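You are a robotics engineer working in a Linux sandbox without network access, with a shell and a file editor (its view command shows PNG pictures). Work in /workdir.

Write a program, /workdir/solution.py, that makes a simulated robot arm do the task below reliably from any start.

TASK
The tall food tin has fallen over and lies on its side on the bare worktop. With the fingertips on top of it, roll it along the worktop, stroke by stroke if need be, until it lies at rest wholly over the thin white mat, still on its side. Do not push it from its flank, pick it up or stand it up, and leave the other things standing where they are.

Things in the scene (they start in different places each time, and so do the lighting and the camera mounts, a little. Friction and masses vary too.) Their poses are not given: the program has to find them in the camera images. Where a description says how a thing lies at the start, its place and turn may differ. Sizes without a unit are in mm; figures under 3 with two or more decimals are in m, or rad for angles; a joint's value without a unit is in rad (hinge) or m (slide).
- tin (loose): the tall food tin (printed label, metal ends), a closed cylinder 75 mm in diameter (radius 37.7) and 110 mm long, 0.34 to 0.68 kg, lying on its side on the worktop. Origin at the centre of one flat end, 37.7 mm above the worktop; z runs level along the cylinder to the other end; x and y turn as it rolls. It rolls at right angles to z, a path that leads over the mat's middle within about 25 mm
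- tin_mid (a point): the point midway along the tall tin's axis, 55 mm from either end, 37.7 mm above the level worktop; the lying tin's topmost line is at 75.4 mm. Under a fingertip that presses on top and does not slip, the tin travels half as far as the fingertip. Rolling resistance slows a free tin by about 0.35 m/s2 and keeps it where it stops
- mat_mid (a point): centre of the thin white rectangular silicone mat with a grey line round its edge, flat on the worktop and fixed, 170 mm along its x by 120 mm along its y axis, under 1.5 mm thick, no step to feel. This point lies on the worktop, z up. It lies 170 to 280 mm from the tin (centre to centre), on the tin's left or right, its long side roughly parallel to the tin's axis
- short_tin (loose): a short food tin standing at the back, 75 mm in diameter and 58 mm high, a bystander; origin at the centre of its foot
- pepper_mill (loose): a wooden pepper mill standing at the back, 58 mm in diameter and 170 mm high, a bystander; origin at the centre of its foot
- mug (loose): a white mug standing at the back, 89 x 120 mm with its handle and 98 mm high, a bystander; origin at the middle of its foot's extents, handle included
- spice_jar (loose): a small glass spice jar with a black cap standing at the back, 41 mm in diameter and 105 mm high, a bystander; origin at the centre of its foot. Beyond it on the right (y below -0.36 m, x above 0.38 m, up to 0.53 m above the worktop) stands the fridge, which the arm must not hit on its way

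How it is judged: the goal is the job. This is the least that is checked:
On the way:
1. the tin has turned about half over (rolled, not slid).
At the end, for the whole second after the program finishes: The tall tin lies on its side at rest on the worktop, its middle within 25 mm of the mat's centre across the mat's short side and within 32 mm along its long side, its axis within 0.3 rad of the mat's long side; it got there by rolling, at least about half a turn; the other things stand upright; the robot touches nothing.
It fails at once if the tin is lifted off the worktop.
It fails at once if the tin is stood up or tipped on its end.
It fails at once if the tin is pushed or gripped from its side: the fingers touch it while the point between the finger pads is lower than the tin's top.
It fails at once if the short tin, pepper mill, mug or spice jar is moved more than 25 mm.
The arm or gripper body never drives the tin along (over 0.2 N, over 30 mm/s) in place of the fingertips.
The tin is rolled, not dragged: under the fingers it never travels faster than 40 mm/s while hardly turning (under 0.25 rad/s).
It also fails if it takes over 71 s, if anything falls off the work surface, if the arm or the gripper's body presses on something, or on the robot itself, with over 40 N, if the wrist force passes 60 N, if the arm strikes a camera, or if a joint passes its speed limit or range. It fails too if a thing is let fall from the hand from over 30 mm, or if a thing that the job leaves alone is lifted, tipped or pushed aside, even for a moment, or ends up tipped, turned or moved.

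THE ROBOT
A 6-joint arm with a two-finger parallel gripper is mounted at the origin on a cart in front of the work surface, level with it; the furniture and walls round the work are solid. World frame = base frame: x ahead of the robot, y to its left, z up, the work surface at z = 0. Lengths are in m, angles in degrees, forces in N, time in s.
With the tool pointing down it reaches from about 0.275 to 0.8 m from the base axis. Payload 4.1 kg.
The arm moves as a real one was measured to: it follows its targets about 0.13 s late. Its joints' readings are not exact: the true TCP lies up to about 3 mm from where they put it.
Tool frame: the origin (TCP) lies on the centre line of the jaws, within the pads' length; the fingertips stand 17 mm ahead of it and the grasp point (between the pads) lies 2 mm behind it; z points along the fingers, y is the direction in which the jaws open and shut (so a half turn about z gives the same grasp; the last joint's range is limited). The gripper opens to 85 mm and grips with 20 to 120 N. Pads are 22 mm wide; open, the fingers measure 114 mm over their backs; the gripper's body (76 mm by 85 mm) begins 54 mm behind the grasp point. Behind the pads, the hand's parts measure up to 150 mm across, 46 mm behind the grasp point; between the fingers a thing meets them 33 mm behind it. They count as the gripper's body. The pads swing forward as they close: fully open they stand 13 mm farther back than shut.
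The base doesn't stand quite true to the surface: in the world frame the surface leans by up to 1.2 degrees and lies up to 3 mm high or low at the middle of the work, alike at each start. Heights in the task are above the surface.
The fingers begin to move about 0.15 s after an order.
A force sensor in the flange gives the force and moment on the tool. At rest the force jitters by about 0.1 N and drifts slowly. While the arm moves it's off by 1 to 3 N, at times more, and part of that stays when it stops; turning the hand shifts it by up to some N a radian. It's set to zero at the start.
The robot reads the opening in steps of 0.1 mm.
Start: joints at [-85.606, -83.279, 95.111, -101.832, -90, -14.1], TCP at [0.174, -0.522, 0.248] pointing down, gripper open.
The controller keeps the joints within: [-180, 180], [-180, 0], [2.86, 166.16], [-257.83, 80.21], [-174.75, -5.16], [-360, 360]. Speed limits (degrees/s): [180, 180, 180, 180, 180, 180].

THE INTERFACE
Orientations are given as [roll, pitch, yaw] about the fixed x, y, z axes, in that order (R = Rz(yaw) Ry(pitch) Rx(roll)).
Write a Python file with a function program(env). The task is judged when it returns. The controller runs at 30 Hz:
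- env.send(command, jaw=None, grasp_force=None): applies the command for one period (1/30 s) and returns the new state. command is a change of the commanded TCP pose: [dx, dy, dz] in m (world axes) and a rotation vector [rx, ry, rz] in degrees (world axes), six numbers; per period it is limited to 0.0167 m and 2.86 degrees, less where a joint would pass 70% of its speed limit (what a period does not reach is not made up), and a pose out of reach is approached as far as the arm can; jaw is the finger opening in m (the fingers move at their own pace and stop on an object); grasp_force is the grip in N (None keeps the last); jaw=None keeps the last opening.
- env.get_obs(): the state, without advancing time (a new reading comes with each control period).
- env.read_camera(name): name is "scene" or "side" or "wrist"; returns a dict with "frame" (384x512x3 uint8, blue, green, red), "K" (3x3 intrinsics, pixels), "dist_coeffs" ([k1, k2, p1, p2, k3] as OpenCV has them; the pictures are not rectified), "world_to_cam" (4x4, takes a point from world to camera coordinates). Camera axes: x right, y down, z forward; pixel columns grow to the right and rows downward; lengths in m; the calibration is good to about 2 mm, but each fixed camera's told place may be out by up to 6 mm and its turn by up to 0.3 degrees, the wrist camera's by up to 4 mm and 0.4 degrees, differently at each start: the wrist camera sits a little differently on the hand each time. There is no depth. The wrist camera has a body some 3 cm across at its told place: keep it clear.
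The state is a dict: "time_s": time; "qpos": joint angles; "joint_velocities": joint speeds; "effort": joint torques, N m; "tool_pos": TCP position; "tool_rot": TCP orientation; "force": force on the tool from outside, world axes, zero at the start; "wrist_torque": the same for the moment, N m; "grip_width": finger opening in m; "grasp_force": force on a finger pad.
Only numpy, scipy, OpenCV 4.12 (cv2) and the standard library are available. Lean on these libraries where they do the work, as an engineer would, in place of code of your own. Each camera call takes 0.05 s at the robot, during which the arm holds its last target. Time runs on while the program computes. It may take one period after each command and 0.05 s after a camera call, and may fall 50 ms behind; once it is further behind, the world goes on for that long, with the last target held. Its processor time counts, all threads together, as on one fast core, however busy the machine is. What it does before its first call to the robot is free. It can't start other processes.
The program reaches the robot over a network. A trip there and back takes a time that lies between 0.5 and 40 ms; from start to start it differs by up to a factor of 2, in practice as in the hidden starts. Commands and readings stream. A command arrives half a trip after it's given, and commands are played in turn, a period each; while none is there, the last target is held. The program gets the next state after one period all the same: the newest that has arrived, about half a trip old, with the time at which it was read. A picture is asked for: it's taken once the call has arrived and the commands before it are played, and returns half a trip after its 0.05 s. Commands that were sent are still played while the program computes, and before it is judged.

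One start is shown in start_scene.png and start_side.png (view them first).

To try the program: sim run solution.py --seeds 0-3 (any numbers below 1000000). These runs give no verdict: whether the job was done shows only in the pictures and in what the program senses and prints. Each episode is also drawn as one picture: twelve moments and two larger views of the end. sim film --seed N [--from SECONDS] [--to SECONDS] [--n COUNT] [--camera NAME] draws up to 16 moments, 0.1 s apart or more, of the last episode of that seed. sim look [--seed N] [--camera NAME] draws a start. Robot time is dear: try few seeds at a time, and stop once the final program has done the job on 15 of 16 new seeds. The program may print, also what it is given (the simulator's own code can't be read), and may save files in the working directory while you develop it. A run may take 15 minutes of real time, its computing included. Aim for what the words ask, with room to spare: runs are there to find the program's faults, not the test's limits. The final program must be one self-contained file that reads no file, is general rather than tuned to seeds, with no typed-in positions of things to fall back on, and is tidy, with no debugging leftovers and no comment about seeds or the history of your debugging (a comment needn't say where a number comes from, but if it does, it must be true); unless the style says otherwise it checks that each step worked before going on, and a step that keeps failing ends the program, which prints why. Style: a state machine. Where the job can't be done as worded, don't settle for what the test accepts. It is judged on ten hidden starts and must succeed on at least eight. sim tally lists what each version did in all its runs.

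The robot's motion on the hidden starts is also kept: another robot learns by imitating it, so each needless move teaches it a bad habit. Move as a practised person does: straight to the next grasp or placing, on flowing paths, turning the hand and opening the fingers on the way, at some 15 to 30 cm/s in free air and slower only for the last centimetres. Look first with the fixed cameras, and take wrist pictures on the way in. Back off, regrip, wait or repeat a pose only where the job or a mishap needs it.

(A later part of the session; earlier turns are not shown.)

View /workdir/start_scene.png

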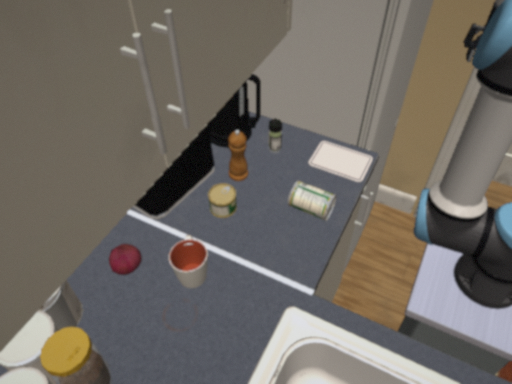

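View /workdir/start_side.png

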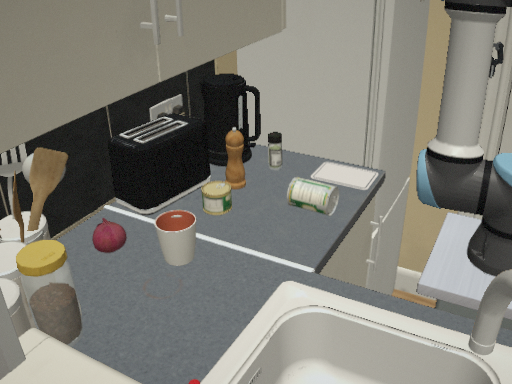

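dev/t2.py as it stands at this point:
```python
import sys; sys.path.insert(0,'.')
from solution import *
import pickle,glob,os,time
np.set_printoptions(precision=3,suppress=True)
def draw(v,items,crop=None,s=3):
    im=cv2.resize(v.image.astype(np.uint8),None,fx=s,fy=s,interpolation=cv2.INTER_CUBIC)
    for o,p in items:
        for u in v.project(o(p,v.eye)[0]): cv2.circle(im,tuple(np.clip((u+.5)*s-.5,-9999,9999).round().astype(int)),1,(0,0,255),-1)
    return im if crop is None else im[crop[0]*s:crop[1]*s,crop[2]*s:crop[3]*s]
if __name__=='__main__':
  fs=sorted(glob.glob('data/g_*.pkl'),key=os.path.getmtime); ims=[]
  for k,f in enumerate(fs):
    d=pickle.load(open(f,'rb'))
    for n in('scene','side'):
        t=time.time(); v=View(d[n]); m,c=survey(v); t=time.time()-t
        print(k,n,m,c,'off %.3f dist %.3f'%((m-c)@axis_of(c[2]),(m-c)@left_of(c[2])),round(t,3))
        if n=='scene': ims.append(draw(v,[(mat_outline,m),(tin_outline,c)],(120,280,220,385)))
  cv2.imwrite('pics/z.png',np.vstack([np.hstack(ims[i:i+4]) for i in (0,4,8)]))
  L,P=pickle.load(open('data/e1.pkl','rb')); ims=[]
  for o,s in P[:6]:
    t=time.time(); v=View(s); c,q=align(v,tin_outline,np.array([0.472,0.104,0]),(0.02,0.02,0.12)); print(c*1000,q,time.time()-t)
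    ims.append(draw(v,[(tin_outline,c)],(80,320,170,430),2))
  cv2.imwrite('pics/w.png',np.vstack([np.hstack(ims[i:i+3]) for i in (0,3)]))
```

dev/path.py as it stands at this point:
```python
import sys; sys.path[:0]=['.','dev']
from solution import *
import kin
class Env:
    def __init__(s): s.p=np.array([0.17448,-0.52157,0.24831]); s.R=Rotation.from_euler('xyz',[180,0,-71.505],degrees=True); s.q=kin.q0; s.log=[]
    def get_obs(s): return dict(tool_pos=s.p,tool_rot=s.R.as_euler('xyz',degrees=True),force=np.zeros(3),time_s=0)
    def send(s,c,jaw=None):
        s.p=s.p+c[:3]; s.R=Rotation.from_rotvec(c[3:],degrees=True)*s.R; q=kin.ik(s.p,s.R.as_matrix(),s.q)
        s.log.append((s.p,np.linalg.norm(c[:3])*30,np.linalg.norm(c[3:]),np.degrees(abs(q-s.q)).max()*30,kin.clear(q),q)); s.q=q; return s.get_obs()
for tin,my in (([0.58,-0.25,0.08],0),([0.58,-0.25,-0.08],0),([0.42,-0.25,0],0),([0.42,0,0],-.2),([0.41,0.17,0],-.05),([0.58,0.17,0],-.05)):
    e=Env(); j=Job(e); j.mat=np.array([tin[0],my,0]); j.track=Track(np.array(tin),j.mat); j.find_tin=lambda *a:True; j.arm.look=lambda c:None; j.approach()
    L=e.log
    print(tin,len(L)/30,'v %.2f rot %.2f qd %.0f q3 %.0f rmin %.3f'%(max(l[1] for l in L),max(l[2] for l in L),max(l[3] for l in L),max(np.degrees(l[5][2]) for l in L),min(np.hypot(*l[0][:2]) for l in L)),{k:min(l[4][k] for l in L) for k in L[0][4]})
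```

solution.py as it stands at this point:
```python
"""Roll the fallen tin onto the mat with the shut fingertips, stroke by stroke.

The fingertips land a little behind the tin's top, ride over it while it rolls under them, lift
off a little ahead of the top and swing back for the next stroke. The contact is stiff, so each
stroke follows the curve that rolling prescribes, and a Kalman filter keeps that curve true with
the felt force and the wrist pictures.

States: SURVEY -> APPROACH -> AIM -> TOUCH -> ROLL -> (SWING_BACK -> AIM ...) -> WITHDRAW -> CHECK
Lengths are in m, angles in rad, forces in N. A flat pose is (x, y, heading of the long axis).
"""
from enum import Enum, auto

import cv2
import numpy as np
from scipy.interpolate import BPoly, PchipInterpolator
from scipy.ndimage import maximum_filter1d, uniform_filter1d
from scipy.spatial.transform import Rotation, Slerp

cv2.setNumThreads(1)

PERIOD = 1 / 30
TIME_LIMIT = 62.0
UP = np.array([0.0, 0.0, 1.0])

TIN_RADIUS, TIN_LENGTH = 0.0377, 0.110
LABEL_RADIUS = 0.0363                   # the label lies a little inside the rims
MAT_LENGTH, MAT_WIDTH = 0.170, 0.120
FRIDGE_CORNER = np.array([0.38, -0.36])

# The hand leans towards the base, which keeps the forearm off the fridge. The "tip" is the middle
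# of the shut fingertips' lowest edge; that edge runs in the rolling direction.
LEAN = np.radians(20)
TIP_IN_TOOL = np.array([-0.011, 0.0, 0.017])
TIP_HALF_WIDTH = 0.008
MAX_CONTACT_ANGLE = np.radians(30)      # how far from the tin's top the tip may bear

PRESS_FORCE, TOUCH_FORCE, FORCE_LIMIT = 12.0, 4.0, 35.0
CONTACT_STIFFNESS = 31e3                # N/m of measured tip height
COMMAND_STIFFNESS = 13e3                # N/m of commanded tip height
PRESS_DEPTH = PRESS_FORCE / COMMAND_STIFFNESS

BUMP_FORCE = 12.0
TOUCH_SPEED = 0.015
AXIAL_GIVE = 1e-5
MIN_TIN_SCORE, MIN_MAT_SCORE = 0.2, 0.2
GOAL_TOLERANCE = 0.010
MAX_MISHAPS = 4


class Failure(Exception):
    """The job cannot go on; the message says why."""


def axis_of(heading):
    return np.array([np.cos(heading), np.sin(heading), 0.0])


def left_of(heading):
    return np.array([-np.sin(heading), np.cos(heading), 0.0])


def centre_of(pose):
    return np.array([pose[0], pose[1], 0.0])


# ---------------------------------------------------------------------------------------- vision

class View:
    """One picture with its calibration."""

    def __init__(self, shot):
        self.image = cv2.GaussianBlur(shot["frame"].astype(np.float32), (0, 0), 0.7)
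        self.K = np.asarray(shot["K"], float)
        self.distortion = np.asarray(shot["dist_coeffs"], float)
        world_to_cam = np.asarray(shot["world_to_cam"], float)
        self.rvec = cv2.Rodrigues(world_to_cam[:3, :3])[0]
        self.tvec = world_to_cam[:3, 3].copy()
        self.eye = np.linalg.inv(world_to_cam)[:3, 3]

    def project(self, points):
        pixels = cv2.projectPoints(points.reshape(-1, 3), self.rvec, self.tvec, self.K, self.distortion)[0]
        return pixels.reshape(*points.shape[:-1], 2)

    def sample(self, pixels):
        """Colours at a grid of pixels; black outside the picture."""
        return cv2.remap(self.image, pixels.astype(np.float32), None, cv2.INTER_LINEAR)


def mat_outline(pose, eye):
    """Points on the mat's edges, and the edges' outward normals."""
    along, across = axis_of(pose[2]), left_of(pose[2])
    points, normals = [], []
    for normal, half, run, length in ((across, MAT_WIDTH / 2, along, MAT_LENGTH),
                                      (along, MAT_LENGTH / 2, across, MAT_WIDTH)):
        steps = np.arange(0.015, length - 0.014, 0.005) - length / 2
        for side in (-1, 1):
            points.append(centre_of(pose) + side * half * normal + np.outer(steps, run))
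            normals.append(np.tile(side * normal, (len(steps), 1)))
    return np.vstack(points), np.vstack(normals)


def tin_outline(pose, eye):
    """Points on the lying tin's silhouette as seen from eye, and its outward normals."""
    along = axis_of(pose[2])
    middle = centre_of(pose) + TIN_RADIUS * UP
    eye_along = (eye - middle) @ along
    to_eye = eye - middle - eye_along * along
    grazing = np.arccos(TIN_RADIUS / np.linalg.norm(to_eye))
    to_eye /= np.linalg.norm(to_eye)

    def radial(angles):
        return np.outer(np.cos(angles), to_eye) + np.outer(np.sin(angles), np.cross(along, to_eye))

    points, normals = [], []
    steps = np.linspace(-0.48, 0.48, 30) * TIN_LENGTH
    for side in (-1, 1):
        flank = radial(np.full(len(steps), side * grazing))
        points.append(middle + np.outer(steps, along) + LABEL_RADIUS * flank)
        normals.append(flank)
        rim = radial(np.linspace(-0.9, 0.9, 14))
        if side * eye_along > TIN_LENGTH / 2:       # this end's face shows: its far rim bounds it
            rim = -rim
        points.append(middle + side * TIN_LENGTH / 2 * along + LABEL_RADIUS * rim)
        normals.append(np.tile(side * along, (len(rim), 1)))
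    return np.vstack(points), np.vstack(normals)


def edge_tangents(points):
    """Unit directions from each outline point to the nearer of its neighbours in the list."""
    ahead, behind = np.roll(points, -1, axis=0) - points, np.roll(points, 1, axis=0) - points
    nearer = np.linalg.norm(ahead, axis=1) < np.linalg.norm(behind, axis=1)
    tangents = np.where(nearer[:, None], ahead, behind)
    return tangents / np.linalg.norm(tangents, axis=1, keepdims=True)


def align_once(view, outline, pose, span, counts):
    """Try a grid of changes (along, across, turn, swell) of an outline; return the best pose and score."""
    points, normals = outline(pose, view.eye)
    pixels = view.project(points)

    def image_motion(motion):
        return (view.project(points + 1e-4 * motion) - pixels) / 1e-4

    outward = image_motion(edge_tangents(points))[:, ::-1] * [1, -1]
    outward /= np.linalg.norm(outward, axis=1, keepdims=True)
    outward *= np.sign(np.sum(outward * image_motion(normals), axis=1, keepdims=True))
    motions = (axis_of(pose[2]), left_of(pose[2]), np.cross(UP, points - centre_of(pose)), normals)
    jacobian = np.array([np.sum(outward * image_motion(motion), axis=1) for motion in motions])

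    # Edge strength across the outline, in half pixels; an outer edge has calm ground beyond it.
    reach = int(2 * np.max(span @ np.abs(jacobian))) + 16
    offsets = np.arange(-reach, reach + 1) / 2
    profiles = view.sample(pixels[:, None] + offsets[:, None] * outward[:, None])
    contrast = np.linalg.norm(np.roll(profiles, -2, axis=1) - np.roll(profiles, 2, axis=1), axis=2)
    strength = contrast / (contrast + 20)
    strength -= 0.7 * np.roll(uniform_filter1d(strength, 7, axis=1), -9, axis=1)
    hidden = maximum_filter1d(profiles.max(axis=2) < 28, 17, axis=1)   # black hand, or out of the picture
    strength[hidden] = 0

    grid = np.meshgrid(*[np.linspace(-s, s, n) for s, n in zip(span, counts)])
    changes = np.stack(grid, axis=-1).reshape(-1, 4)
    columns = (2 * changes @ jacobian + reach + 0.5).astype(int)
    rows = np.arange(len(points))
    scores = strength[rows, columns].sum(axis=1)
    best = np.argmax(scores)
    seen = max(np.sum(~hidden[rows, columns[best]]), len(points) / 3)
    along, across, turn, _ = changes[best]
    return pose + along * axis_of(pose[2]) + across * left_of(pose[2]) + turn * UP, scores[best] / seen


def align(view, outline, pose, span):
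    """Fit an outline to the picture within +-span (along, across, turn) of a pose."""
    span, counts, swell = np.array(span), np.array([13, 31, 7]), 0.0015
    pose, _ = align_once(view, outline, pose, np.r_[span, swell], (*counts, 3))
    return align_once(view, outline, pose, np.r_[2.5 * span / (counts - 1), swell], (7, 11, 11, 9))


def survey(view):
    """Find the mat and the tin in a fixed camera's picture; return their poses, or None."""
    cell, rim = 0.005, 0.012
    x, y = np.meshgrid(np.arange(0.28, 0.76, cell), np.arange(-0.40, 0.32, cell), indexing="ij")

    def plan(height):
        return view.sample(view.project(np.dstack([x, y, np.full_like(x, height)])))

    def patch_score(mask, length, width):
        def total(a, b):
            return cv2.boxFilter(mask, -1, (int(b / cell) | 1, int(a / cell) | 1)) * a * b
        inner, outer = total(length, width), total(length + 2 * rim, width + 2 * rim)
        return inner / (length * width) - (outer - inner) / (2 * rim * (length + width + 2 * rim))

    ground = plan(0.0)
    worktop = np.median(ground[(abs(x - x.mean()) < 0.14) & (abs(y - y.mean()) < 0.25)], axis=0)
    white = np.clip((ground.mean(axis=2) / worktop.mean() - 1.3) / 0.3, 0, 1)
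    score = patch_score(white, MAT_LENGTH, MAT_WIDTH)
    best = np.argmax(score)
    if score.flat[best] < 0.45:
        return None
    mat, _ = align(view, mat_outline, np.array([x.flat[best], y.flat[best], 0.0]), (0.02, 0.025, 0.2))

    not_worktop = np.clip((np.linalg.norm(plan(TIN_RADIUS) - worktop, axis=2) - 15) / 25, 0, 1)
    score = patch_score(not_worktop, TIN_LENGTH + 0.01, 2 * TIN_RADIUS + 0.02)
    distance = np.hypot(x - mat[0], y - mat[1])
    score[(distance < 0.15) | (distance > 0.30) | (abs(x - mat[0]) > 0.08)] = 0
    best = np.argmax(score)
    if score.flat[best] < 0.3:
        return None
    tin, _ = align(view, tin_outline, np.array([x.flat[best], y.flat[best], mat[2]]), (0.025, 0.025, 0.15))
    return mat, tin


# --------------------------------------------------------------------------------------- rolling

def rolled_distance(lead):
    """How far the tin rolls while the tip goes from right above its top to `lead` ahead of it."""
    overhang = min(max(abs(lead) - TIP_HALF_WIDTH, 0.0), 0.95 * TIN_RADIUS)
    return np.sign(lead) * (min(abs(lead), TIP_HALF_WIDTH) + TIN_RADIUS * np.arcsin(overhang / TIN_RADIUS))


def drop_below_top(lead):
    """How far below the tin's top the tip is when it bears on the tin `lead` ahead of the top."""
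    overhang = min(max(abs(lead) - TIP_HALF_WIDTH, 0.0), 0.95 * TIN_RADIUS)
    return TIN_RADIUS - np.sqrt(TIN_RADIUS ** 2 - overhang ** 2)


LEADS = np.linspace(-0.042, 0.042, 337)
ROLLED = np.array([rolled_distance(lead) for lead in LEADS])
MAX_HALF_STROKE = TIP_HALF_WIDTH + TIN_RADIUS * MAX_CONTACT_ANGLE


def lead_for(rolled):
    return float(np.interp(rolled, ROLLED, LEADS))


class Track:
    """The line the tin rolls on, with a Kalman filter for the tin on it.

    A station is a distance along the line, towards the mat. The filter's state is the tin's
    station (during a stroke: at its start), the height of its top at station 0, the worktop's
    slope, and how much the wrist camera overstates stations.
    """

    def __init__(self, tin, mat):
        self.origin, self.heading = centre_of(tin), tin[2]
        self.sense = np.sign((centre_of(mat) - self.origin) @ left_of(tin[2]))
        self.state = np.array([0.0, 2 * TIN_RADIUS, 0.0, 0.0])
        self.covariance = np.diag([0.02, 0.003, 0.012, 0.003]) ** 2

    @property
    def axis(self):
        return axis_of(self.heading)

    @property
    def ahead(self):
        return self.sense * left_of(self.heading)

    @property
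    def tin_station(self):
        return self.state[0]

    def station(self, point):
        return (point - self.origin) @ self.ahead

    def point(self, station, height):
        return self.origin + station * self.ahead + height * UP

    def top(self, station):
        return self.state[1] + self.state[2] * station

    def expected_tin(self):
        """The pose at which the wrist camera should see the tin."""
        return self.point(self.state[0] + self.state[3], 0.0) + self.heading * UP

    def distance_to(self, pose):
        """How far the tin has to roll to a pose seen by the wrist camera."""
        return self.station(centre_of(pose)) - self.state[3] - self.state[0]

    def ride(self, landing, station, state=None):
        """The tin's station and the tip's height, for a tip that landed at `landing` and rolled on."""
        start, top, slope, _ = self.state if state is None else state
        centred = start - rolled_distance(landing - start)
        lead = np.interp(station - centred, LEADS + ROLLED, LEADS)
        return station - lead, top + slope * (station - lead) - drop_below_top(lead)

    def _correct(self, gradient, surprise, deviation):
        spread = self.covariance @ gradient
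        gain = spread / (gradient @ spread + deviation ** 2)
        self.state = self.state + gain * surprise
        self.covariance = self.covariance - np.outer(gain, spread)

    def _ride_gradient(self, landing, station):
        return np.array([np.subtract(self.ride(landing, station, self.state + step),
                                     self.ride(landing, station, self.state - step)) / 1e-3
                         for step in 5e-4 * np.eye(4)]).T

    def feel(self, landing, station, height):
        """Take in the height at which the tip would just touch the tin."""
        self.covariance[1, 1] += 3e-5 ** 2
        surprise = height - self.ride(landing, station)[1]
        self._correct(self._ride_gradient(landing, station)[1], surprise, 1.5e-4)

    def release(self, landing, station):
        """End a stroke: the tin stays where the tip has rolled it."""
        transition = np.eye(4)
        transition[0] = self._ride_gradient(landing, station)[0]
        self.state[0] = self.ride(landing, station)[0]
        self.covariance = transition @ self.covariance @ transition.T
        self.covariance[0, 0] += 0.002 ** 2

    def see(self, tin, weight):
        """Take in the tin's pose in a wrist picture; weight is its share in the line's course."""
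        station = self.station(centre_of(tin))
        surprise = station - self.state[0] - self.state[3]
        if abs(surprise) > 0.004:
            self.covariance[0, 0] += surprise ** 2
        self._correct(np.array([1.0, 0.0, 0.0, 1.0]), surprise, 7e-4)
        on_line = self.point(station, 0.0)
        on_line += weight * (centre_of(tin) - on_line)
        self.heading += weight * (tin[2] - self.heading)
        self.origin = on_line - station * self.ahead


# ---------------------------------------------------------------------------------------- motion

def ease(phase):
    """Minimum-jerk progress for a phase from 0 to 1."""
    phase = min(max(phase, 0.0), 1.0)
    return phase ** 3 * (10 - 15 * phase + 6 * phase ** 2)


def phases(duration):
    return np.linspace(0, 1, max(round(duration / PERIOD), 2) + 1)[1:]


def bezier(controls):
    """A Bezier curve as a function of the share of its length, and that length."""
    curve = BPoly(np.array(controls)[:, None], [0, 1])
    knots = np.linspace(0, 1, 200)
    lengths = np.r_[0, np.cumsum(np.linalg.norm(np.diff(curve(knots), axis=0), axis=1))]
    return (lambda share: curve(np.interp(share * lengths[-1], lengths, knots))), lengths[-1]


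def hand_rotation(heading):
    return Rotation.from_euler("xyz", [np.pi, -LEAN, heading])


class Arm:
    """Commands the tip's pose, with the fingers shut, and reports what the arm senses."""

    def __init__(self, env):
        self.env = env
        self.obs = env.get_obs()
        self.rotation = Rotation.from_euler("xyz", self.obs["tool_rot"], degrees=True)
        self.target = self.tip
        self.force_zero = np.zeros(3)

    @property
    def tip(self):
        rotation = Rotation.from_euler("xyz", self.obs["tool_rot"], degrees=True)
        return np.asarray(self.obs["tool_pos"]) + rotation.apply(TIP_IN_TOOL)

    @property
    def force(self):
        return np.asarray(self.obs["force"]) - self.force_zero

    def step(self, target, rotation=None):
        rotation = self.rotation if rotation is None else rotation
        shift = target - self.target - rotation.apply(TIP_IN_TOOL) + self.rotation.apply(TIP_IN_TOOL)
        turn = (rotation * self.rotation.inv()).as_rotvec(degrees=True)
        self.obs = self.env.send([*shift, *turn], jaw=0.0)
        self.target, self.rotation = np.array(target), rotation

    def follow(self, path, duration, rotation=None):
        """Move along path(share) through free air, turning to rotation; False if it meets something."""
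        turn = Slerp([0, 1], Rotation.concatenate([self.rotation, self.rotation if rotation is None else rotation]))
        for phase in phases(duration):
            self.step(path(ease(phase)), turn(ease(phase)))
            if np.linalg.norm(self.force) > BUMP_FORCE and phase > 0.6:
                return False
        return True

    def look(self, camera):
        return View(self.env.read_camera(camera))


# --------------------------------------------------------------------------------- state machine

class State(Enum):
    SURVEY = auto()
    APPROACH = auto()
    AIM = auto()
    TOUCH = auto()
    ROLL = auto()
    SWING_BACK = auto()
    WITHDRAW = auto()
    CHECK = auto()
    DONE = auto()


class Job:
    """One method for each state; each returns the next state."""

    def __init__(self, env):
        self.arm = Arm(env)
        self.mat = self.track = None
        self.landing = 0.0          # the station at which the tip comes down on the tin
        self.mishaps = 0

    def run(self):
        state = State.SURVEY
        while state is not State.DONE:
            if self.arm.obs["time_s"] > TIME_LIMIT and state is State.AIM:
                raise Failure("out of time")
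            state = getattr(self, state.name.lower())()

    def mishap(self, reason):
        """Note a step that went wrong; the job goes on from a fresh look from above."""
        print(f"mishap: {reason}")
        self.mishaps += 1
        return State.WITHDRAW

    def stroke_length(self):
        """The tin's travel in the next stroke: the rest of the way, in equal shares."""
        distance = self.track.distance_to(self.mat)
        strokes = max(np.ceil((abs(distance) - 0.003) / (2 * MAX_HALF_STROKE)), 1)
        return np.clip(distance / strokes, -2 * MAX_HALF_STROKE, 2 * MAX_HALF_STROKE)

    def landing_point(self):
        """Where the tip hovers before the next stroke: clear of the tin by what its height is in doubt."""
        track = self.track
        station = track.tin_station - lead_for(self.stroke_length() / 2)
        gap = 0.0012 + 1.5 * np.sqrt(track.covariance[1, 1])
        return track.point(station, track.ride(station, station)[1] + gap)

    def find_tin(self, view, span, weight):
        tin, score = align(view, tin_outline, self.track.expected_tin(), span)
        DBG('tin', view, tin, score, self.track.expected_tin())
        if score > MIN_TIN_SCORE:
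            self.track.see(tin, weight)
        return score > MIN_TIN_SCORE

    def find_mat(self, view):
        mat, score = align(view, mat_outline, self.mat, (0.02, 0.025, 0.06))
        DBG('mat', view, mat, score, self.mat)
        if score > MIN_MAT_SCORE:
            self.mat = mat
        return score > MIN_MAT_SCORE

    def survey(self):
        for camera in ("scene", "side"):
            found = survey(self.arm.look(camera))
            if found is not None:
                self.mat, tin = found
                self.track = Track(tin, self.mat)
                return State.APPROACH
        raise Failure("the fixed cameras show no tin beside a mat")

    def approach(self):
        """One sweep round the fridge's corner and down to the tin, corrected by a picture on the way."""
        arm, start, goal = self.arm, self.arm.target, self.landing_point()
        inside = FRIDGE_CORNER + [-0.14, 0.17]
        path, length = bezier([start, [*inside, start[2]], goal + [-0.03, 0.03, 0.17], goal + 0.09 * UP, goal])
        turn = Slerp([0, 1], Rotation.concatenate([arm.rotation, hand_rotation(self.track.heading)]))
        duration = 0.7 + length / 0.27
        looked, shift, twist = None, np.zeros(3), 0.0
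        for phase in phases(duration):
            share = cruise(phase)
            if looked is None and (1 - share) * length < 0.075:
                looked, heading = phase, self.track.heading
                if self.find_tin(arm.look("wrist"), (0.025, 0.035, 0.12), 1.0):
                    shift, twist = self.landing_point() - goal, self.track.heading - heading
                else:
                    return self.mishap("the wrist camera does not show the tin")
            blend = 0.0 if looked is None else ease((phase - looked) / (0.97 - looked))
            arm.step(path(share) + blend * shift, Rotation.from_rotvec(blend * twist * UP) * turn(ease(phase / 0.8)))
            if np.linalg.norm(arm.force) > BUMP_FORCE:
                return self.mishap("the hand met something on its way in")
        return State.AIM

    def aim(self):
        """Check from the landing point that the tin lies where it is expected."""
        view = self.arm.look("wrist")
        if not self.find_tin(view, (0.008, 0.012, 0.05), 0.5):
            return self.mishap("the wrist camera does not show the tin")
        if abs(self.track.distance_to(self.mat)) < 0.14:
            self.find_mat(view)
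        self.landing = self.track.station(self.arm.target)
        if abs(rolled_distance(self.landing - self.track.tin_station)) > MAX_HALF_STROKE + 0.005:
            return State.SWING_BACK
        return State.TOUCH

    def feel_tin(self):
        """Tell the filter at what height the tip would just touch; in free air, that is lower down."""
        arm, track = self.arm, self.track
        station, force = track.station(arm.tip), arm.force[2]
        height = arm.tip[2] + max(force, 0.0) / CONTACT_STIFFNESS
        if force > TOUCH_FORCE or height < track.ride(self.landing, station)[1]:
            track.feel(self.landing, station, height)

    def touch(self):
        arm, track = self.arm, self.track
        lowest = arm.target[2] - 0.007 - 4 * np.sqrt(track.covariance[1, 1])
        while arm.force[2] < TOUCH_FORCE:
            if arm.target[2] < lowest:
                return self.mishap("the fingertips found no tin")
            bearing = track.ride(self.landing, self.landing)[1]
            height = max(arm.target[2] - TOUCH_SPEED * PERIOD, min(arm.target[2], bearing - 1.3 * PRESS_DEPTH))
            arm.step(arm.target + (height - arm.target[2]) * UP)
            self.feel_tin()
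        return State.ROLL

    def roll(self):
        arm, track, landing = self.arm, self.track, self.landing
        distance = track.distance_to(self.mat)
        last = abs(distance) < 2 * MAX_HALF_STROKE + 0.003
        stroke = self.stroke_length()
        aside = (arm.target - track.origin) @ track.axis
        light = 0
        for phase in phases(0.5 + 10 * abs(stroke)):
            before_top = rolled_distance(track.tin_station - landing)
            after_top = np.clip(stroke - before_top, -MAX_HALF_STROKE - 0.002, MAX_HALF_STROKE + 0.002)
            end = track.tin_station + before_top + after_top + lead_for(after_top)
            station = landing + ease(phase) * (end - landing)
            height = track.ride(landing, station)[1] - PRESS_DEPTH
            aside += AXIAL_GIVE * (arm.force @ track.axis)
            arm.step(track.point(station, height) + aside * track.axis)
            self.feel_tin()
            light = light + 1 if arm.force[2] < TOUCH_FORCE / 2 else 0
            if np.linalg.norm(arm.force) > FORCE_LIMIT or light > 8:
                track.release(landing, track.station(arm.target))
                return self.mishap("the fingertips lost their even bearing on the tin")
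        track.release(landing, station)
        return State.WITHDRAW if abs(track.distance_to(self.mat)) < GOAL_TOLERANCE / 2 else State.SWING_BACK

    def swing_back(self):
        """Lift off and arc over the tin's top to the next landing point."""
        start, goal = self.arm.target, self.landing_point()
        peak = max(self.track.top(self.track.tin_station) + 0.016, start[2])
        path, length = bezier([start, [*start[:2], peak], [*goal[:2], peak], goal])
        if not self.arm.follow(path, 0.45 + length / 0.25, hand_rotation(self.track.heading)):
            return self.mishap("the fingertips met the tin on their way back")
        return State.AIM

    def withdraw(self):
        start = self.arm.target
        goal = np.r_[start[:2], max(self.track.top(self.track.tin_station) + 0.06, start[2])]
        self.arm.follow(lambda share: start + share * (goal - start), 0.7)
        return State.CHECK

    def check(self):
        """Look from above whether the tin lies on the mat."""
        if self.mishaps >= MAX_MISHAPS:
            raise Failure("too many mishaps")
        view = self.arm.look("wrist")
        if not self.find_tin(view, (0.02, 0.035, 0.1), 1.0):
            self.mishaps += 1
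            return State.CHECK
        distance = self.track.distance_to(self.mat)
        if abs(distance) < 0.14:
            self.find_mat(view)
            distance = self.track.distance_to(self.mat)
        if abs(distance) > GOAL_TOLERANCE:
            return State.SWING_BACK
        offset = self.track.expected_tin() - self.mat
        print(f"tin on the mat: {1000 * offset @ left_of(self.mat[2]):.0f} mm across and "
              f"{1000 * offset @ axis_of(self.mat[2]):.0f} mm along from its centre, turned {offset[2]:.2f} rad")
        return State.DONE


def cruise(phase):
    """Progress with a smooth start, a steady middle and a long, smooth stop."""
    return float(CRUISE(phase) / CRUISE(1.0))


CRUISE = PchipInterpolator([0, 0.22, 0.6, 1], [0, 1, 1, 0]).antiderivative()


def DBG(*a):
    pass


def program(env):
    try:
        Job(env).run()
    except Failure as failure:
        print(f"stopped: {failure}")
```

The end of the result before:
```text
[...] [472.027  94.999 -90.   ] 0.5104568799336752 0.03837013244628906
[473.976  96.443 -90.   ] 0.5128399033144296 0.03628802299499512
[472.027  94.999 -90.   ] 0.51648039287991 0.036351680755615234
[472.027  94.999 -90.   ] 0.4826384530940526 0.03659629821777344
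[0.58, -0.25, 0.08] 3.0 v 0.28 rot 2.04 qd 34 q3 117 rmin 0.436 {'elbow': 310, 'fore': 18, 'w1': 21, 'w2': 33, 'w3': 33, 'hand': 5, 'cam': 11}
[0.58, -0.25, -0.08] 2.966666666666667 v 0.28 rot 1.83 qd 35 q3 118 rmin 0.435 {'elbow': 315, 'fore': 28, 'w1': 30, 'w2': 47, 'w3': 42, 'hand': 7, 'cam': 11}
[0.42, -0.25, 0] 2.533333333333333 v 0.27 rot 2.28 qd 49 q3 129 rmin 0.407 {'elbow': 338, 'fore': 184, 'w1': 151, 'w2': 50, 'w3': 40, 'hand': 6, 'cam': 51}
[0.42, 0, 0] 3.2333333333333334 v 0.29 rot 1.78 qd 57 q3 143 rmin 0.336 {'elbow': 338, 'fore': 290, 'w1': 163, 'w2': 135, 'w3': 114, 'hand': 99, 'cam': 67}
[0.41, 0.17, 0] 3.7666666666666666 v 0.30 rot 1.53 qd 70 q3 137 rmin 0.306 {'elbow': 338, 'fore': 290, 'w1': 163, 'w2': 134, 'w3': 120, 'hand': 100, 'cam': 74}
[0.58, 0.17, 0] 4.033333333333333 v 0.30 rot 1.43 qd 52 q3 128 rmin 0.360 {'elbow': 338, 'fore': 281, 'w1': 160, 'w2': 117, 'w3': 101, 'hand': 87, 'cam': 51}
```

```bash
cd /workdir; sed -i 's/FRIDGE_CORNER + \[-0.14, 0.17\]/FRIDGE_CORNER + [-0.15, 0.22]/; s/goal + \[-0.03, 0.03, 0.17\]/goal + [-0.04, 0.04, 0.17]/' solution.py
python3 - <<'E'
s=open('/workdir/solution.py').read()
s=s.replace('''    columns = (2 * changes @ jacobian + reach + 0.5).astype(int)
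    rows = np.arange(len(points))
    scores = strength[rows, columns].sum(axis=1)
    best = np.argmax(scores)
    seen = max(np.sum(~hidden[rows, columns[best]]), len(points) / 3)
''','''    cells = (changes.astype(np.float32) @ (2 * jacobian).astype(np.float32) + (reach + 0.5)).astype(np.int32)
    cells += len(offsets) * np.arange(len(points), dtype=np.int32)
    scores = strength.take(cells).sum(axis=1)
    best = np.argmax(scores)
    seen = max(np.sum(~hidden.take(cells[best])), len(points) / 3)
''')
open('/workdir/solution.py','w').write(s)
E
OMP_NUM_THREADS=1 python3 dev/t2.py | tail -3; python3 dev/path.py
cat > dev/run.sh <<'E'
cd /workdir; cat solution.py dev/hook.py > dev/try.py; sim run dev/try.py --seeds $1
E
cat > dev/show.py <<'E'
import sys; sys.path[:0]=['.','dev']
from t2 import *
import itertools
fs=sorted(glob.glob('data/r_*.pkl'),key=os.path.getmtime)
np.set_printoptions(precision=1,suppress=True,linewidth=200)
n=int(sys.argv[1]); verbose=len(sys.argv)>2
for f in fs[-n:]:
    L,P,fin=pickle.load(open(f,'rb')); print('=====',f)
    for st,g in itertools.groupby(L,key=lambda l:l[0]):
        A=np.array([l[1] for l in g]); F=A[:,7:10]
        print('%-10s t %.2f-%.2f Fz %.1f..%.1f |F|max %.1f'%(st,A[0,0],A[-1,0],F[:,2].min(),F[:,2].max(),np.linalg.norm(F,axis=1).max()),'state',A[-1,10:14]*1000, 'Fz',' '.join('%.0f'%x for x in F[::2,2]) if st in('ROLL',) else '')
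        if verbose and st in('TOUCH','ROLL','SWING_BACK') and A[0,0]<float(sys.argv[2]):
            for a in A: print('   %.2f'%a[0],a[[14,15,3,6]]*1000,a[7:10],a[10:14]*1000)
    ims=[]
    for st,o,shot,p0,span,p,q in P:
        print('  ',st,o,p*1000,(p-p0)*1000,round(q,2))
        if st!='SURVEY': ims.append(draw(View(shot),[(globals()[o],p)],None,1))
    ims+=[fin[k]['frame'] for k in ('scene','side')]
    while len(ims)%4: ims.append(ims[0]*0)
    cv2.imwrite('pics/w%d.png'%(fs[-n:].index(f)),np.vstack([np.hstack(ims[i:i+4]) for i in range(0,len(ims),4)]))
E
bash dev/run.sh 2; python3 dev/show.py 1 10
```

```text
[473.976  96.443 -90.   ] 0.5128399033144296 0.03495335578918457
[472.027  94.999 -90.   ] 0.51648039287991 0.04009079933166504
[472.027  94.999 -90.   ] 0.4826384530940526 0.03879547119140625
[0.58, -0.25, 0.08] 3.066666666666667 v 0.28 rot 1.99 qd 37 q3 120 rmin 0.415 {'elbow': 310, 'fore': 18, 'w1': 21, 'w2': 33, 'w3': 33, 'hand': 5, 'cam': 32}
[0.58, -0.25, -0.08] 3.066666666666667 v 0.28 rot 1.77 qd 37 q3 120 rmin 0.414 {'elbow': 315, 'fore': 28, 'w1': 30, 'w2': 47, 'w3': 42, 'hand': 7, 'cam': 32}
[0.42, -0.25, 0] 2.6333333333333333 v 0.27 rot 2.19 qd 49 q3 129 rmin 0.386 {'elbow': 338, 'fore': 184, 'w1': 151, 'w2': 50, 'w3': 40, 'hand': 6, 'cam': 68}
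[0.42, 0, 0] 3.3 v 0.28 rot 1.75 qd 62 q3 143 rmin 0.320 {'elbow': 338, 'fore': 293, 'w1': 167, 'w2': 143, 'w3': 125, 'hand': 107, 'cam': 78}
[0.41, 0.17, 0] 3.8 v 0.29 rot 1.52 qd 75 q3 137 rmin 0.292 {'elbow': 338, 'fore': 294, 'w1': 166, 'w2': 142, 'w3': 129, 'hand': 107, 'cam': 83}
[0.58, 0.17, 0] 4.066666666666666 v 0.30 rot 1.42 qd 55 q3 129 rmin 0.343 {'elbow': 338, 'fore': 289, 'w1': 164, 'w2': 128, 'w3': 113, 'hand': 97, 'cam': 64}
seed 2: ran (14.61 s)
  peaks (forces smoothed over 0.04 s; joint_speed as a share of its limit): {'wrist_N': 6.41, 'joint_speed': 0.35}
  printed:
    mishap: the fingertips lost their even bearing on the tin
    mishap: the fingertips lost their even bearing on the tin
    mishap: the wrist camera does not show the tin
    mishap: the wrist camera does not show the tin
    stopped: too many mishaps
    log 885257469748
seed 2 drawn, picture: /workdir/pics/film_14_2.png
1 run
===== data/r_885257469748.pkl
APPROACH   t 0.09-3.78 Fz -2.7..2.5 |F|max 3.8 state [ 8.6 75.4  0.   0.2] Fz 
TOUCH      t 3.88-5.38 Fz 0.3..4.2 |F|max 5.1 state [ 22.5  80.5  28.1 -13.4] Fz 
   3.88 [-14.6 -14.6  77.4  78.6] [-0.5  1.6  1. ] [ 8.6 75.4  0.   0.2]
   3.91 [-14.6 -14.6  76.9  78.3] [-0.3  1.5  1.2] [ 8.6 75.4  0.   0.2]
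   3.94 [-14.6 -14.6  76.4  77.9] [0.4 1.9 1.3] [ 8.6 75.4  0.   0.2]
   3.98 [-14.6 -14.6  75.9  77.6] [-0.3  1.5  1.1] [ 8.6 75.4  0.   0.2]
   4.01 [-14.6 -14.5  75.4  77.2] [0.7 1.4 0.8] [ 8.6 75.4  0.   0.2]
   4.04 [-14.6 -14.6  74.9  76.7] [0.6 0.6 0.6] [ 8.6 75.4  0.   0.2]
   4.08 [-14.6 -14.6  74.4  76.2] [0.9 0.8 0.8] [ 8.6 75.4  0.   0.2]
   4.11 [-14.6 -14.6  73.9  75.8] [0.1 1.2 1.3] [ 8.6 75.4  0.   0.2]
   4.14 [-14.6 -14.5  73.4  75.3] [-0.6  0.7  1.2] [ 8.6 75.4  0.   0.2]
   4.17 [-14.6 -14.5  72.9  74.8] [-1.2  0.9  1.2] [ 8.6 75.4  0.   0.2]
   4.21 [-14.6 -14.6  72.4  74.3] [-0.9  1.8  1.5] [ 8.6 75.4  0.   0.2]
   4.24 [-14.6 -14.6  71.9  73.8] [-0.5  1.2  1.1] [ 8.6 75.4  0.   0.2]
   4.28 [-14.6 -14.6  71.4  73.3] [0.2 1.3 1.2] [ 8.6 75.4  0.   0.2]
   4.31 [-14.6 -14.5  71.   72.8] [0.3 1.2 0.9] [ 8.6 75.4  0.   0.2]
   4.34 [-14.6 -14.5  71.   72.3] [0.9 1.4 0.8] [ 8.6 75.4  0.   0.2]
   4.38 [-14.6 -14.5  71.   71.8] [0.2 1.3 1. ] [ 8.6 75.4  0.   0.2]
   4.41 [-14.6 -14.5  70.7  71.5] [0.7 1.4 1.3] [ 8.7 75.1 -0.   0. ]
   4.44 [-14.6 -14.5  70.5  71.3] [0.7 1.7 1. ] [ 9.  75.1 -0.2 -0.3]
   4.47 [-14.6 -14.6  70.3  71.1] [0.4 2.  1.4] [10.1 75.4 -0.7 -1.3]
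   4.51 [-14.6 -14.6  69.9  70.9] [-0.1  2.1  1.3] [13.1 76.7 -2.1 -4.3]
   4.54 [-14.6 -14.5  69.7  70.7] [0.1 1.2 1.6] [14.2 77.2 -2.5 -5.4]
   4.58 [-14.6 -14.5  69.6  70.4] [0.4 2.5 2. ] [14.8 77.5 -2.7 -6. ]
   4.61 [-14.6 -14.5  69.4  70.2] [0.3 1.2 1.5] [15.4 77.7 -2.8 -6.5]
   4.64 [-14.6 -14.5  69.3  70. ] [0.3 1.5 1.7] [16.  78.  -2.7 -7.1]
   4.67 [-14.6 -14.5  69.1  69.7] [0.1 1.2 1.5] [16.6 78.3 -2.4 -7.7]
   4.71 [-14.6 -14.5  68.9  69.6] [0.2 1.  1.5] [17.1 78.5 -1.8 -8.2]
   4.74 [-14.6 -14.5  68.8  69.4] [0.3 1.3 1. ] [17.6 78.8 -1.1 -8.7]
   4.78 [-14.6 -14.6  68.6  69.2] [1.3 1.3 0.7] [18.  79.  -0.3 -9.1]
   4.81 [-14.6 -14.5  68.5  69.1] [0.6 1.9 0.3] [18.4 79.1  0.7 -9.5]
   4.84 [-14.6 -14.5  68.3  68.9] [0.5 1.9 0.9] [18.8 79.3  1.9 -9.8]
   4.88 [-14.6 -14.5  68.2  68.7] [0.8 0.9 0.9] [ 19.2  79.4   3.2 -10.2]
   4.91 [-14.6 -14.5  68.   68.6] [0.3 1.3 0.7] [ 19.5  79.6   4.5 -10.5]
   4.94 [-14.6 -14.5  67.9  68.4] [0.4 1.  1.1] [ 19.8  79.7   6.  -10.8]
   4.97 [-14.6 -14.5  67.7  68.3] [-0.1  1.   0.6] [ 20.1  79.8   7.6 -11.1]
   5.01 [-14.6 -14.5  67.6  68.1] [0.3 1.1 0.4] [ 20.4  79.9   9.2 -11.3]
   5.04 [-14.6 -14.6  67.4  68. ] [-0.3  1.4  0.3] [ 20.6  80.   11.  -11.6]
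   5.08 [-14.6 -14.6  67.3  67.8] [0.1 1.6 0.8] [ 20.9  80.1  12.8 -11.9]
   5.11 [-14.6 -14.5  67.2  67.7] [0.4 1.  0.5] [ 21.1  80.2  14.6 -12.1]
   5.14 [-14.6 -14.6  67.   67.6] [0.  1.2 1.6] [ 21.4  80.2  16.5 -12.3]
   5.17 [-14.6 -14.6  66.9  67.5] [-0.1  1.6  1.4] [ 21.6  80.3  18.3 -12.5]
   5.21 [-14.6 -14.6  66.8  67.3] [-0.4  1.1  2.1] [ 21.8  80.3  20.1 -12.7]
   5.24 [-14.6 -14.6  66.7  67.2] [-0.6  1.6  2. ] [ 21.9  80.4  21.9 -12.9]
   5.28 [-14.6 -14.6  66.5  67.1] [-0.6  1.4  2.9] [ 22.1  80.4  23.6 -13. ]
   5.31 [-14.6 -14.6  66.4  67. ] [-0.8  2.3  3. ] [ 22.2  80.4  25.2 -13.2]
   5.34 [-14.6 -14.6  66.3  66.9] [-1.2  1.9  3.8] [ 22.4  80.5  26.7 -13.3]
   5.38 [-14.6 -14.6  66.2  66.8] [-1.4  2.6  4.2] [ 22.5  80.5  28.1 -13.4]
ROLL       t 5.41-5.91 Fz -1.0..5.3 |F|max 6.3 state [ 20.9  79.3 -35.4 -11.9] Fz 5 5 5 3 0 0 -1 1
   5.41 [-14.5 -14.6  66.5  66.8] [-1.6  2.8  5. ] [ 22.6  80.5  29.4 -13.5]
   5.44 [-14.3 -14.6  66.5  66.7] [-1.8  2.8  5.3] [ 22.7  80.5  30.5 -13.6]
   5.47 [-13.7 -14.6  66.7  66.7] [-1.4  2.5  5.1] [ 22.7  80.5  31.5 -13.7]
   5.51 [-12.6 -14.6  67.2  66.7] [-2.3  2.6  5. ] [ 22.8  80.5  32.2 -13.7]
   5.54 [-11.  -14.3  67.9  66.8] [-2.3  2.8  4.6] [ 22.8  80.5  32.6 -13.8]
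   5.58 [ -8.8 -13.7  68.8  67. ] [-1.8  3.4  4. ] [ 22.9  80.4  32.6 -13.8]
   5.61 [ -6.  -12.8  70.   67.4] [-0.9  3.   2.7] [ 22.9  80.4  31.6 -13.8]
   5.64 [ -2.6 -11.4  71.3  67.9] [-0.3  3.5  1.7] [ 22.8  80.3  28.6 -13.7]
   5.67 [ 1.4 -9.4 72.5 68.7] [0.3 1.8 0.3] [ 22.6  80.2  22.4 -13.6]
   5.71 [ 6.  -7.  73.7 69.6] [1.  1.4 0.4] [ 22.4  80.   12.2 -13.3]
   5.74 [11.  -4.  74.7 70.6] [0.5 1.7 0.4] [ 22.   79.8   0.7 -12.9]
   5.78 [16.5 -0.4 75.5 71.6] [0.  1.5 1.3] [ 21.7  79.6  -9.7 -12.6]
   5.81 [22.2  3.7 76.1 72.8] [-0.1  2.3 -1. ] [ 21.5  79.5 -17.8 -12.4]
   5.84 [28.   8.3 76.5 73.8] [-0.6  2.2  1. ] [ 21.3  79.4 -24.5 -12.2]
   5.88 [33.9 13.3 76.7 74.7] [0.1 0.6 0.8] [ 21.1  79.4 -29.9 -12.1]
   5.91 [39.8 18.7 76.6 75.4] [0.2 0.4 1. ] [ 20.9  79.3 -35.4 -11.9]
WITHDRAW   t 5.94-6.61 Fz -1.4..1.2 |F|max 3.0 state [ 49.6  79.3 -40.4 -11.8] Fz 
SWING_BACK t 6.71-8.00 Fz -1.3..2.1 |F|max 3.5 state [ 67.7  79.3 -40.4 -11.7] Fz 
   6.71 [ 39.7  39.8 137.3 136.6] [ 0.7  0.9 -0.8] [ 54.8  79.3 -40.4 -11.7]
   6.74 [ 39.3  39.8 137.2 136.9] [ 0.5  1.3 -0.4] [ 54.8  79.3 -40.4 -11.7]
   6.78 [ 38.5  39.7 136.6 137.1] [ 0.3  1.3 -0.6] [ 54.8  79.3 -40.4 -11.7]
   6.81 [ 37.4  39.6 135.2 137.1] [0.9 0.6 0.2] [ 54.8  79.3 -40.4 -11.7]
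   6.84 [ 36.2  39.2 132.9 136.9] [0.5 1.  0.4] [ 54.8  79.3 -40.4 -11.7]
   6.88 [ 35.   38.6 129.6 136.3] [0.3 0.8 1.8] [ 54.8  79.3 -40.4 -11.7]
   6.91 [ 33.9  37.7 125.6 135.1] [-1.1  1.3  1.2] [ 54.8  79.3 -40.4 -11.7]
   6.94 [ 32.9  36.8 120.8 133.2] [-0.1  1.6  1.8] [ 54.8  79.3 -40.4 -11.7]
   6.97 [ 32.1  35.8 115.5 130.6] [-0.9  0.3  1.3] [ 54.8  79.3 -40.4 -11.7]
   7.01 [ 31.5  34.7 109.9 127.2] [0.4 0.8 1.9] [ 54.8  79.3 -40.4 -11.7]
   7.04 [ 31.   33.8 104.2 123.1] [-0.2  2.4  1.1] [ 54.8  79.3 -40.4 -11.7]
   7.08 [ 30.6  32.9  98.5 118.4] [0.1 1.4 0.3] [ 54.8  79.3 -40.4 -11.7]
   7.11 [ 30.4  32.2  93.2 113.3] [0.5 1.9 2.1] [ 54.8  79.3 -40.4 -11.7]
   7.14 [ 30.2  31.6  88.4 108. ] [2.5 1.8 1.7] [ 54.8  79.3 -40.4 -11.7]
   7.17 [ 30.1  31.2  84.1 102.6] [0.2 1.9 0.5] [ 54.8  79.3 -40.4 -11.7]
   7.21 [30.1 30.8 80.7 97.4] [0.2 1.6 0.9] [ 54.8  79.3 -40.4 -11.7]
   7.24 [30.1 30.6 78.1 92.5] [-0.1  0.7  0.8] [ 54.8  79.3 -40.4 -11.7]
   7.28 [30.1 30.4 76.3 88.1] [ 0.  -0.5  1.9] [ 54.8  79.3 -40.4 -11.7]
   7.31 [30.1 30.3 75.3 84.3] [-0.2  1.1  0.3] [ 54.8  79.3 -40.4 -11.7]
   7.34 [30.1 30.2 74.9 81.2] [-1.9  2.  -0.8] [ 54.8  79.3 -40.4 -11.7]
   7.38 [30.1 30.2 74.8 78.9] [-0.6  1.9  0.4] [ 54.8  79.3 -40.4 -11.7]
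   7.47 [30.1 30.1 74.9 75.7] [-0.6  1.3  0.1] [ 67.7  79.3 -40.4 -11.7]
   7.50 [30.1 30.1 75.2 75.3] [-0.8  1.3  0.2] [ 67.7  79.3 -40.4 -11.7]
   7.53 [30.1 30.1 76.2 75.1] [-0.4  0.8  0.5] [ 67.7  79.3 -40.4 -11.7]
   7.57 [30.2 30.1 77.7 75.1] [-1.   1.2  0.3] [ 67.7  79.3 -40.4 -11.7]
   7.60 [30.5 30.1 79.9 75.5] [-0.4  1.1  0.4] [ 67.7  79.3 -40.4 -11.7]
   7.63 [31.3 30.2 82.6 76.2] [-0.6  1.  -0.7] [ 67.7  79.3 -40.4 -11.7]
   7.67 [32.8 30.4 85.5 77.5] [ 0.2  1.6 -0.8] [ 67.7  79.3 -40.4 -11.7]
   7.70 [35.5 30.7 87.8 79.2] [-0.   2.  -1.3] [ 67.7  79.3 -40.4 -11.7]
   7.73 [39.  31.5 87.8 81.4] [-0.7  2.1 -0.7] [ 67.7  79.3 -40.4 -11.7]
   7.77 [41.7 32.9 85.6 83.5] [-1.8  2.8  0.1] [ 67.7  79.3 -40.4 -11.7]
   7.80 [43.3 35.  82.8 85.1] [-1.   1.9  1.4] [ 67.7  79.3 -40.4 -11.7]
   7.83 [44.  37.3 80.1 85.6] [-0.4 -0.3  1.6] [ 67.7  79.3 -40.4 -11.7]
   7.87 [44.4 39.4 77.9 84.8] [-1.4  0.8  1.1] [ 67.7  79.3 -40.4 -11.7]
   7.90 [44.5 41.1 76.3 83.3] [-2.  -0.2  0.5] [ 67.7  79.3 -40.4 -11.7]
   7.93 [44.5 42.4 75.4 81.5] [-1.2  0.2  0.8] [ 67.7  79.3 -40.4 -11.7]
   7.97 [44.5 43.2 75.  79.6] [-0.1  0.4  0.6] [ 67.7  79.3 -40.4 -11.7]
   8.00 [44.5 43.8 75.  78.1] [0.  0.9 0.7] [ 67.7  79.3 -40.4 -11.7]
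TOUCH      t 8.09-8.69 Fz -0.0..4.6 |F|max 5.1 state [ 75.4  79.3 -41.6 -11.9] Fz 
   8.09 [44.5 44.4 74.5 75.7] [-0.7  1.9  1.6] [ 75.   79.3 -40.4 -11.7]
   8.12 [44.5 44.4 74.  75.4] [-0.2  1.8  1.7] [ 75.   79.3 -40.4 -11.7]
   8.16 [44.5 44.5 73.5 75. ] [-0.5  1.5  1. ] [ 75.   79.3 -40.4 -11.7]
   8.19 [44.5 44.5 73.  74.6] [0.1 1.4 0.5] [ 75.   79.3 -40.4 -11.7]
   8.22 [44.5 44.5 72.5 74.2] [-0.8  0.9  0.5] [ 75.   79.3 -40.4 -11.7]
   8.26 [44.5 44.5 72.  73.8] [-0.7  1.5  0.2] [ 75.   79.3 -40.4 -11.7]
   8.29 [44.5 44.5 71.5 73.3] [-0.7  1.7  0.4] [ 75.   79.3 -40.4 -11.7]
   8.32 [44.5 44.5 71.  72.8] [-0.3  1.4  0.3] [ 75.   79.3 -40.4 -11.7]
   8.36 [44.5 44.5 70.5 72.3] [-0.9  1.3  0.4] [ 75.   79.3 -40.4 -11.7]
   8.39 [44.5 44.5 70.  71.8] [0.2 1.2 0.4] [ 75.   79.3 -40.4 -11.7]
   8.43 [44.5 44.5 69.5 71.3] [0.7 0.7 0.8] [ 75.   79.3 -40.4 -11.7]
   8.46 [44.5 44.5 69.  70.8] [1.1 1.  0.2] [ 75.   79.3 -40.4 -11.7]
   8.49 [44.5 44.5 68.5 70.3] [0.7 0.4 0.3] [ 75.   79.3 -40.4 -11.7]
   8.53 [44.5 44.5 68.  69.8] [0.2 0.8 0.2] [ 75.   79.3 -40.4 -11.7]
   8.56 [44.5 44.5 67.6 69.3] [-0.4  0.8 -0. ] [ 75.   79.3 -40.4 -11.7]
   8.59 [44.5 44.5 67.6 68.9] [-0.1  0.7 -0. ] [ 75.   79.3 -40.4 -11.7]
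   8.62 [44.5 44.5 67.6 68.5] [-0.6  1.   2.4] [ 75.   79.3 -40.4 -11.7]
   8.66 [44.5 44.5 67.3 68.2] [-0.8  1.4  3.6] [ 75.3  79.3 -41.3 -11.8]
   8.69 [44.5 44.5 67.2 68.1] [-1.8  1.4  4.6] [ 75.4  79.3 -41.6 -11.9]
ROLL       t 8.72-9.36 Fz -2.2..6.7 |F|max 7.4 state [ 73.2  80.  -83.3 -11. ] Fz 5 7 7 5 4 2 -0 -1 -1 0
   8.72 [44.5 44.5 67.5 67.9] [-1.5  1.9  5.1] [ 75.5  79.3 -41.7 -11.9]
   8.76 [44.8 44.4 67.5 67.8] [-2.2  2.2  5.9] [ 75.6  79.3 -41.8 -11.9]
   8.79 [45.3 44.5 67.6 67.8] [-2.2  2.1  6.7] [ 75.6  79.3 -41.8 -11.9]
   8.82 [46.4 44.5 67.9 67.8] [-1.9  2.1  6.4] [ 75.7  79.3 -41.8 -12. ]
   8.86 [48.  44.8 68.3 67.9] [-2.2  2.6  6.6] [ 75.7  79.3 -41.8 -12. ]
   8.89 [50.1 45.4 68.9 68. ] [-1.8  3.   6. ] [ 75.7  79.3 -41.8 -12. ]
   8.93 [52.9 46.3 69.6 68.2] [-1.4  2.9  4.6] [ 75.7  79.3 -42.1 -12. ]
   8.96 [56.3 47.6 70.3 68.6] [-1.8  3.2  3.7] [ 75.7  79.2 -42.8 -12. ]
   8.99 [60.3 49.5 71.1 69. ] [-1.7  2.8  4.5] [ 75.6  79.2 -44.3 -11.9]
   9.03 [64.7 51.9 71.8 69.6] [-1.1  1.4  1.7] [ 75.5  79.2 -46.5 -11.9]
   9.06 [69.7 54.9 72.3 70.2] [0.5 2.  2.1] [ 75.2  79.3 -50.5 -11.8]
   9.09 [75.  58.5 72.6 70.8] [-0.   1.5  0.9] [ 75.   79.4 -55.  -11.7]
   9.12 [80.5 62.5 72.6 71.3] [ 0.6  0.1 -0.4] [ 74.6  79.5 -60.2 -11.6]
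   9.16 [86.3 67.  72.3 71.7] [ 0.2  0.6 -0.8] [ 74.3  79.6 -65.5 -11.4]
   9.19 [92.1 71.9 71.8 72.1] [ 0.6  2.4 -0.8] [ 74.   79.7 -70.2 -11.3]
   9.22 [97.8 77.1 71.4 72.2] [ 1.1  1.6 -2.2] [ 73.8  79.7 -73.8 -11.2]
   9.26 [103.4  82.6  70.9  72.1] [ 0.3  2.1 -0.8] [ 73.6  79.8 -76.9 -11.2]
   9.29 [108.7  88.1  70.5  71.9] [0.1 1.4 0.4] [ 73.4  79.9 -79.7 -11.1]
   9.32 [113.7  93.7  70.2  71.6] [0.8 1.7 0.4] [ 73.2  80.  -81.7 -11. ]
   9.36 [118.2  99.2  69.9  71.2] [0.2 2.1 1.7] [ 73.2  80.  -83.3 -11. ]
WITHDRAW   t 9.39-10.06 Fz -1.5..1.7 |F|max 3.4 state [110.5  80.1 -84.7 -11. ] Fz 
SWING_BACK t 10.16-10.82 Fz -0.8..1.9 |F|max 2.8 state [139.7  80.1 -84.7 -11. ] Fz 
WITHDRAW   t 10.92-11.58 Fz -1.4..1.2 |F|max 2.9 state [139.7  80.1 -84.7 -11. ] Fz 
SWING_BACK t 11.68-12.38 Fz -1.3..2.6 |F|max 3.3 state [160.1  80.1 -84.7 -11. ] Fz 
WITHDRAW   t 12.47-13.14 Fz -0.7..1.3 |F|max 3.6 state [160.1  80.1 -84.7 -11. ] Fz 
   SURVEY mat_outline [ 453.6 -140.3  -66.7] [ -1.4  -0.3 -66.7] 0.71
   SURVEY tin_outline [ 470.8  104.4 -116.7] [ -4.2  -0.6 -50. ] 0.62
   APPROACH tin_outline [472.2  95.4 -86.7] [ 1.4 -9.  30. ] 0.52
   AIM tin_outline [472.4  95.6 -82.5] [0.2 0.2 4.2] 0.51
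   CHECK tin_outline [469.4  61.2 -92.9] [-0.4 -5.2 -8.3] 0.46
   AIM tin_outline [ 468.2   48.4 -130.4] [ -1.3 -12.9 -37.5] 0.33
   AIM tin_outline [467.9  41.  -99.2] [-0.3 -7.4 12.5] 0.46
   CHECK tin_outline [462.1 -24.1 -80.4] [ -1.7 -29.2  25. ] 0.48
   CHECK mat_outline [ 454.  -154.6  -56.7] [  0.4 -14.2  10. ] 0.7
   AIM tin_outline [462.  -11.5 -22.1] [-0.1 12.6 58.3] 0.19
   CHECK tin_outline [458.6 -44.3 -88.8] [ -3.6 -20.2  -8.3] 0.36
   CHECK mat_outline [ 455.4 -155.5  -51.7] [ 1.3 -0.9  5. ] 0.57
   AIM tin_outline [457.6 -52.4 -17.9] [-0.9 -8.1 70.8] 0.19
```

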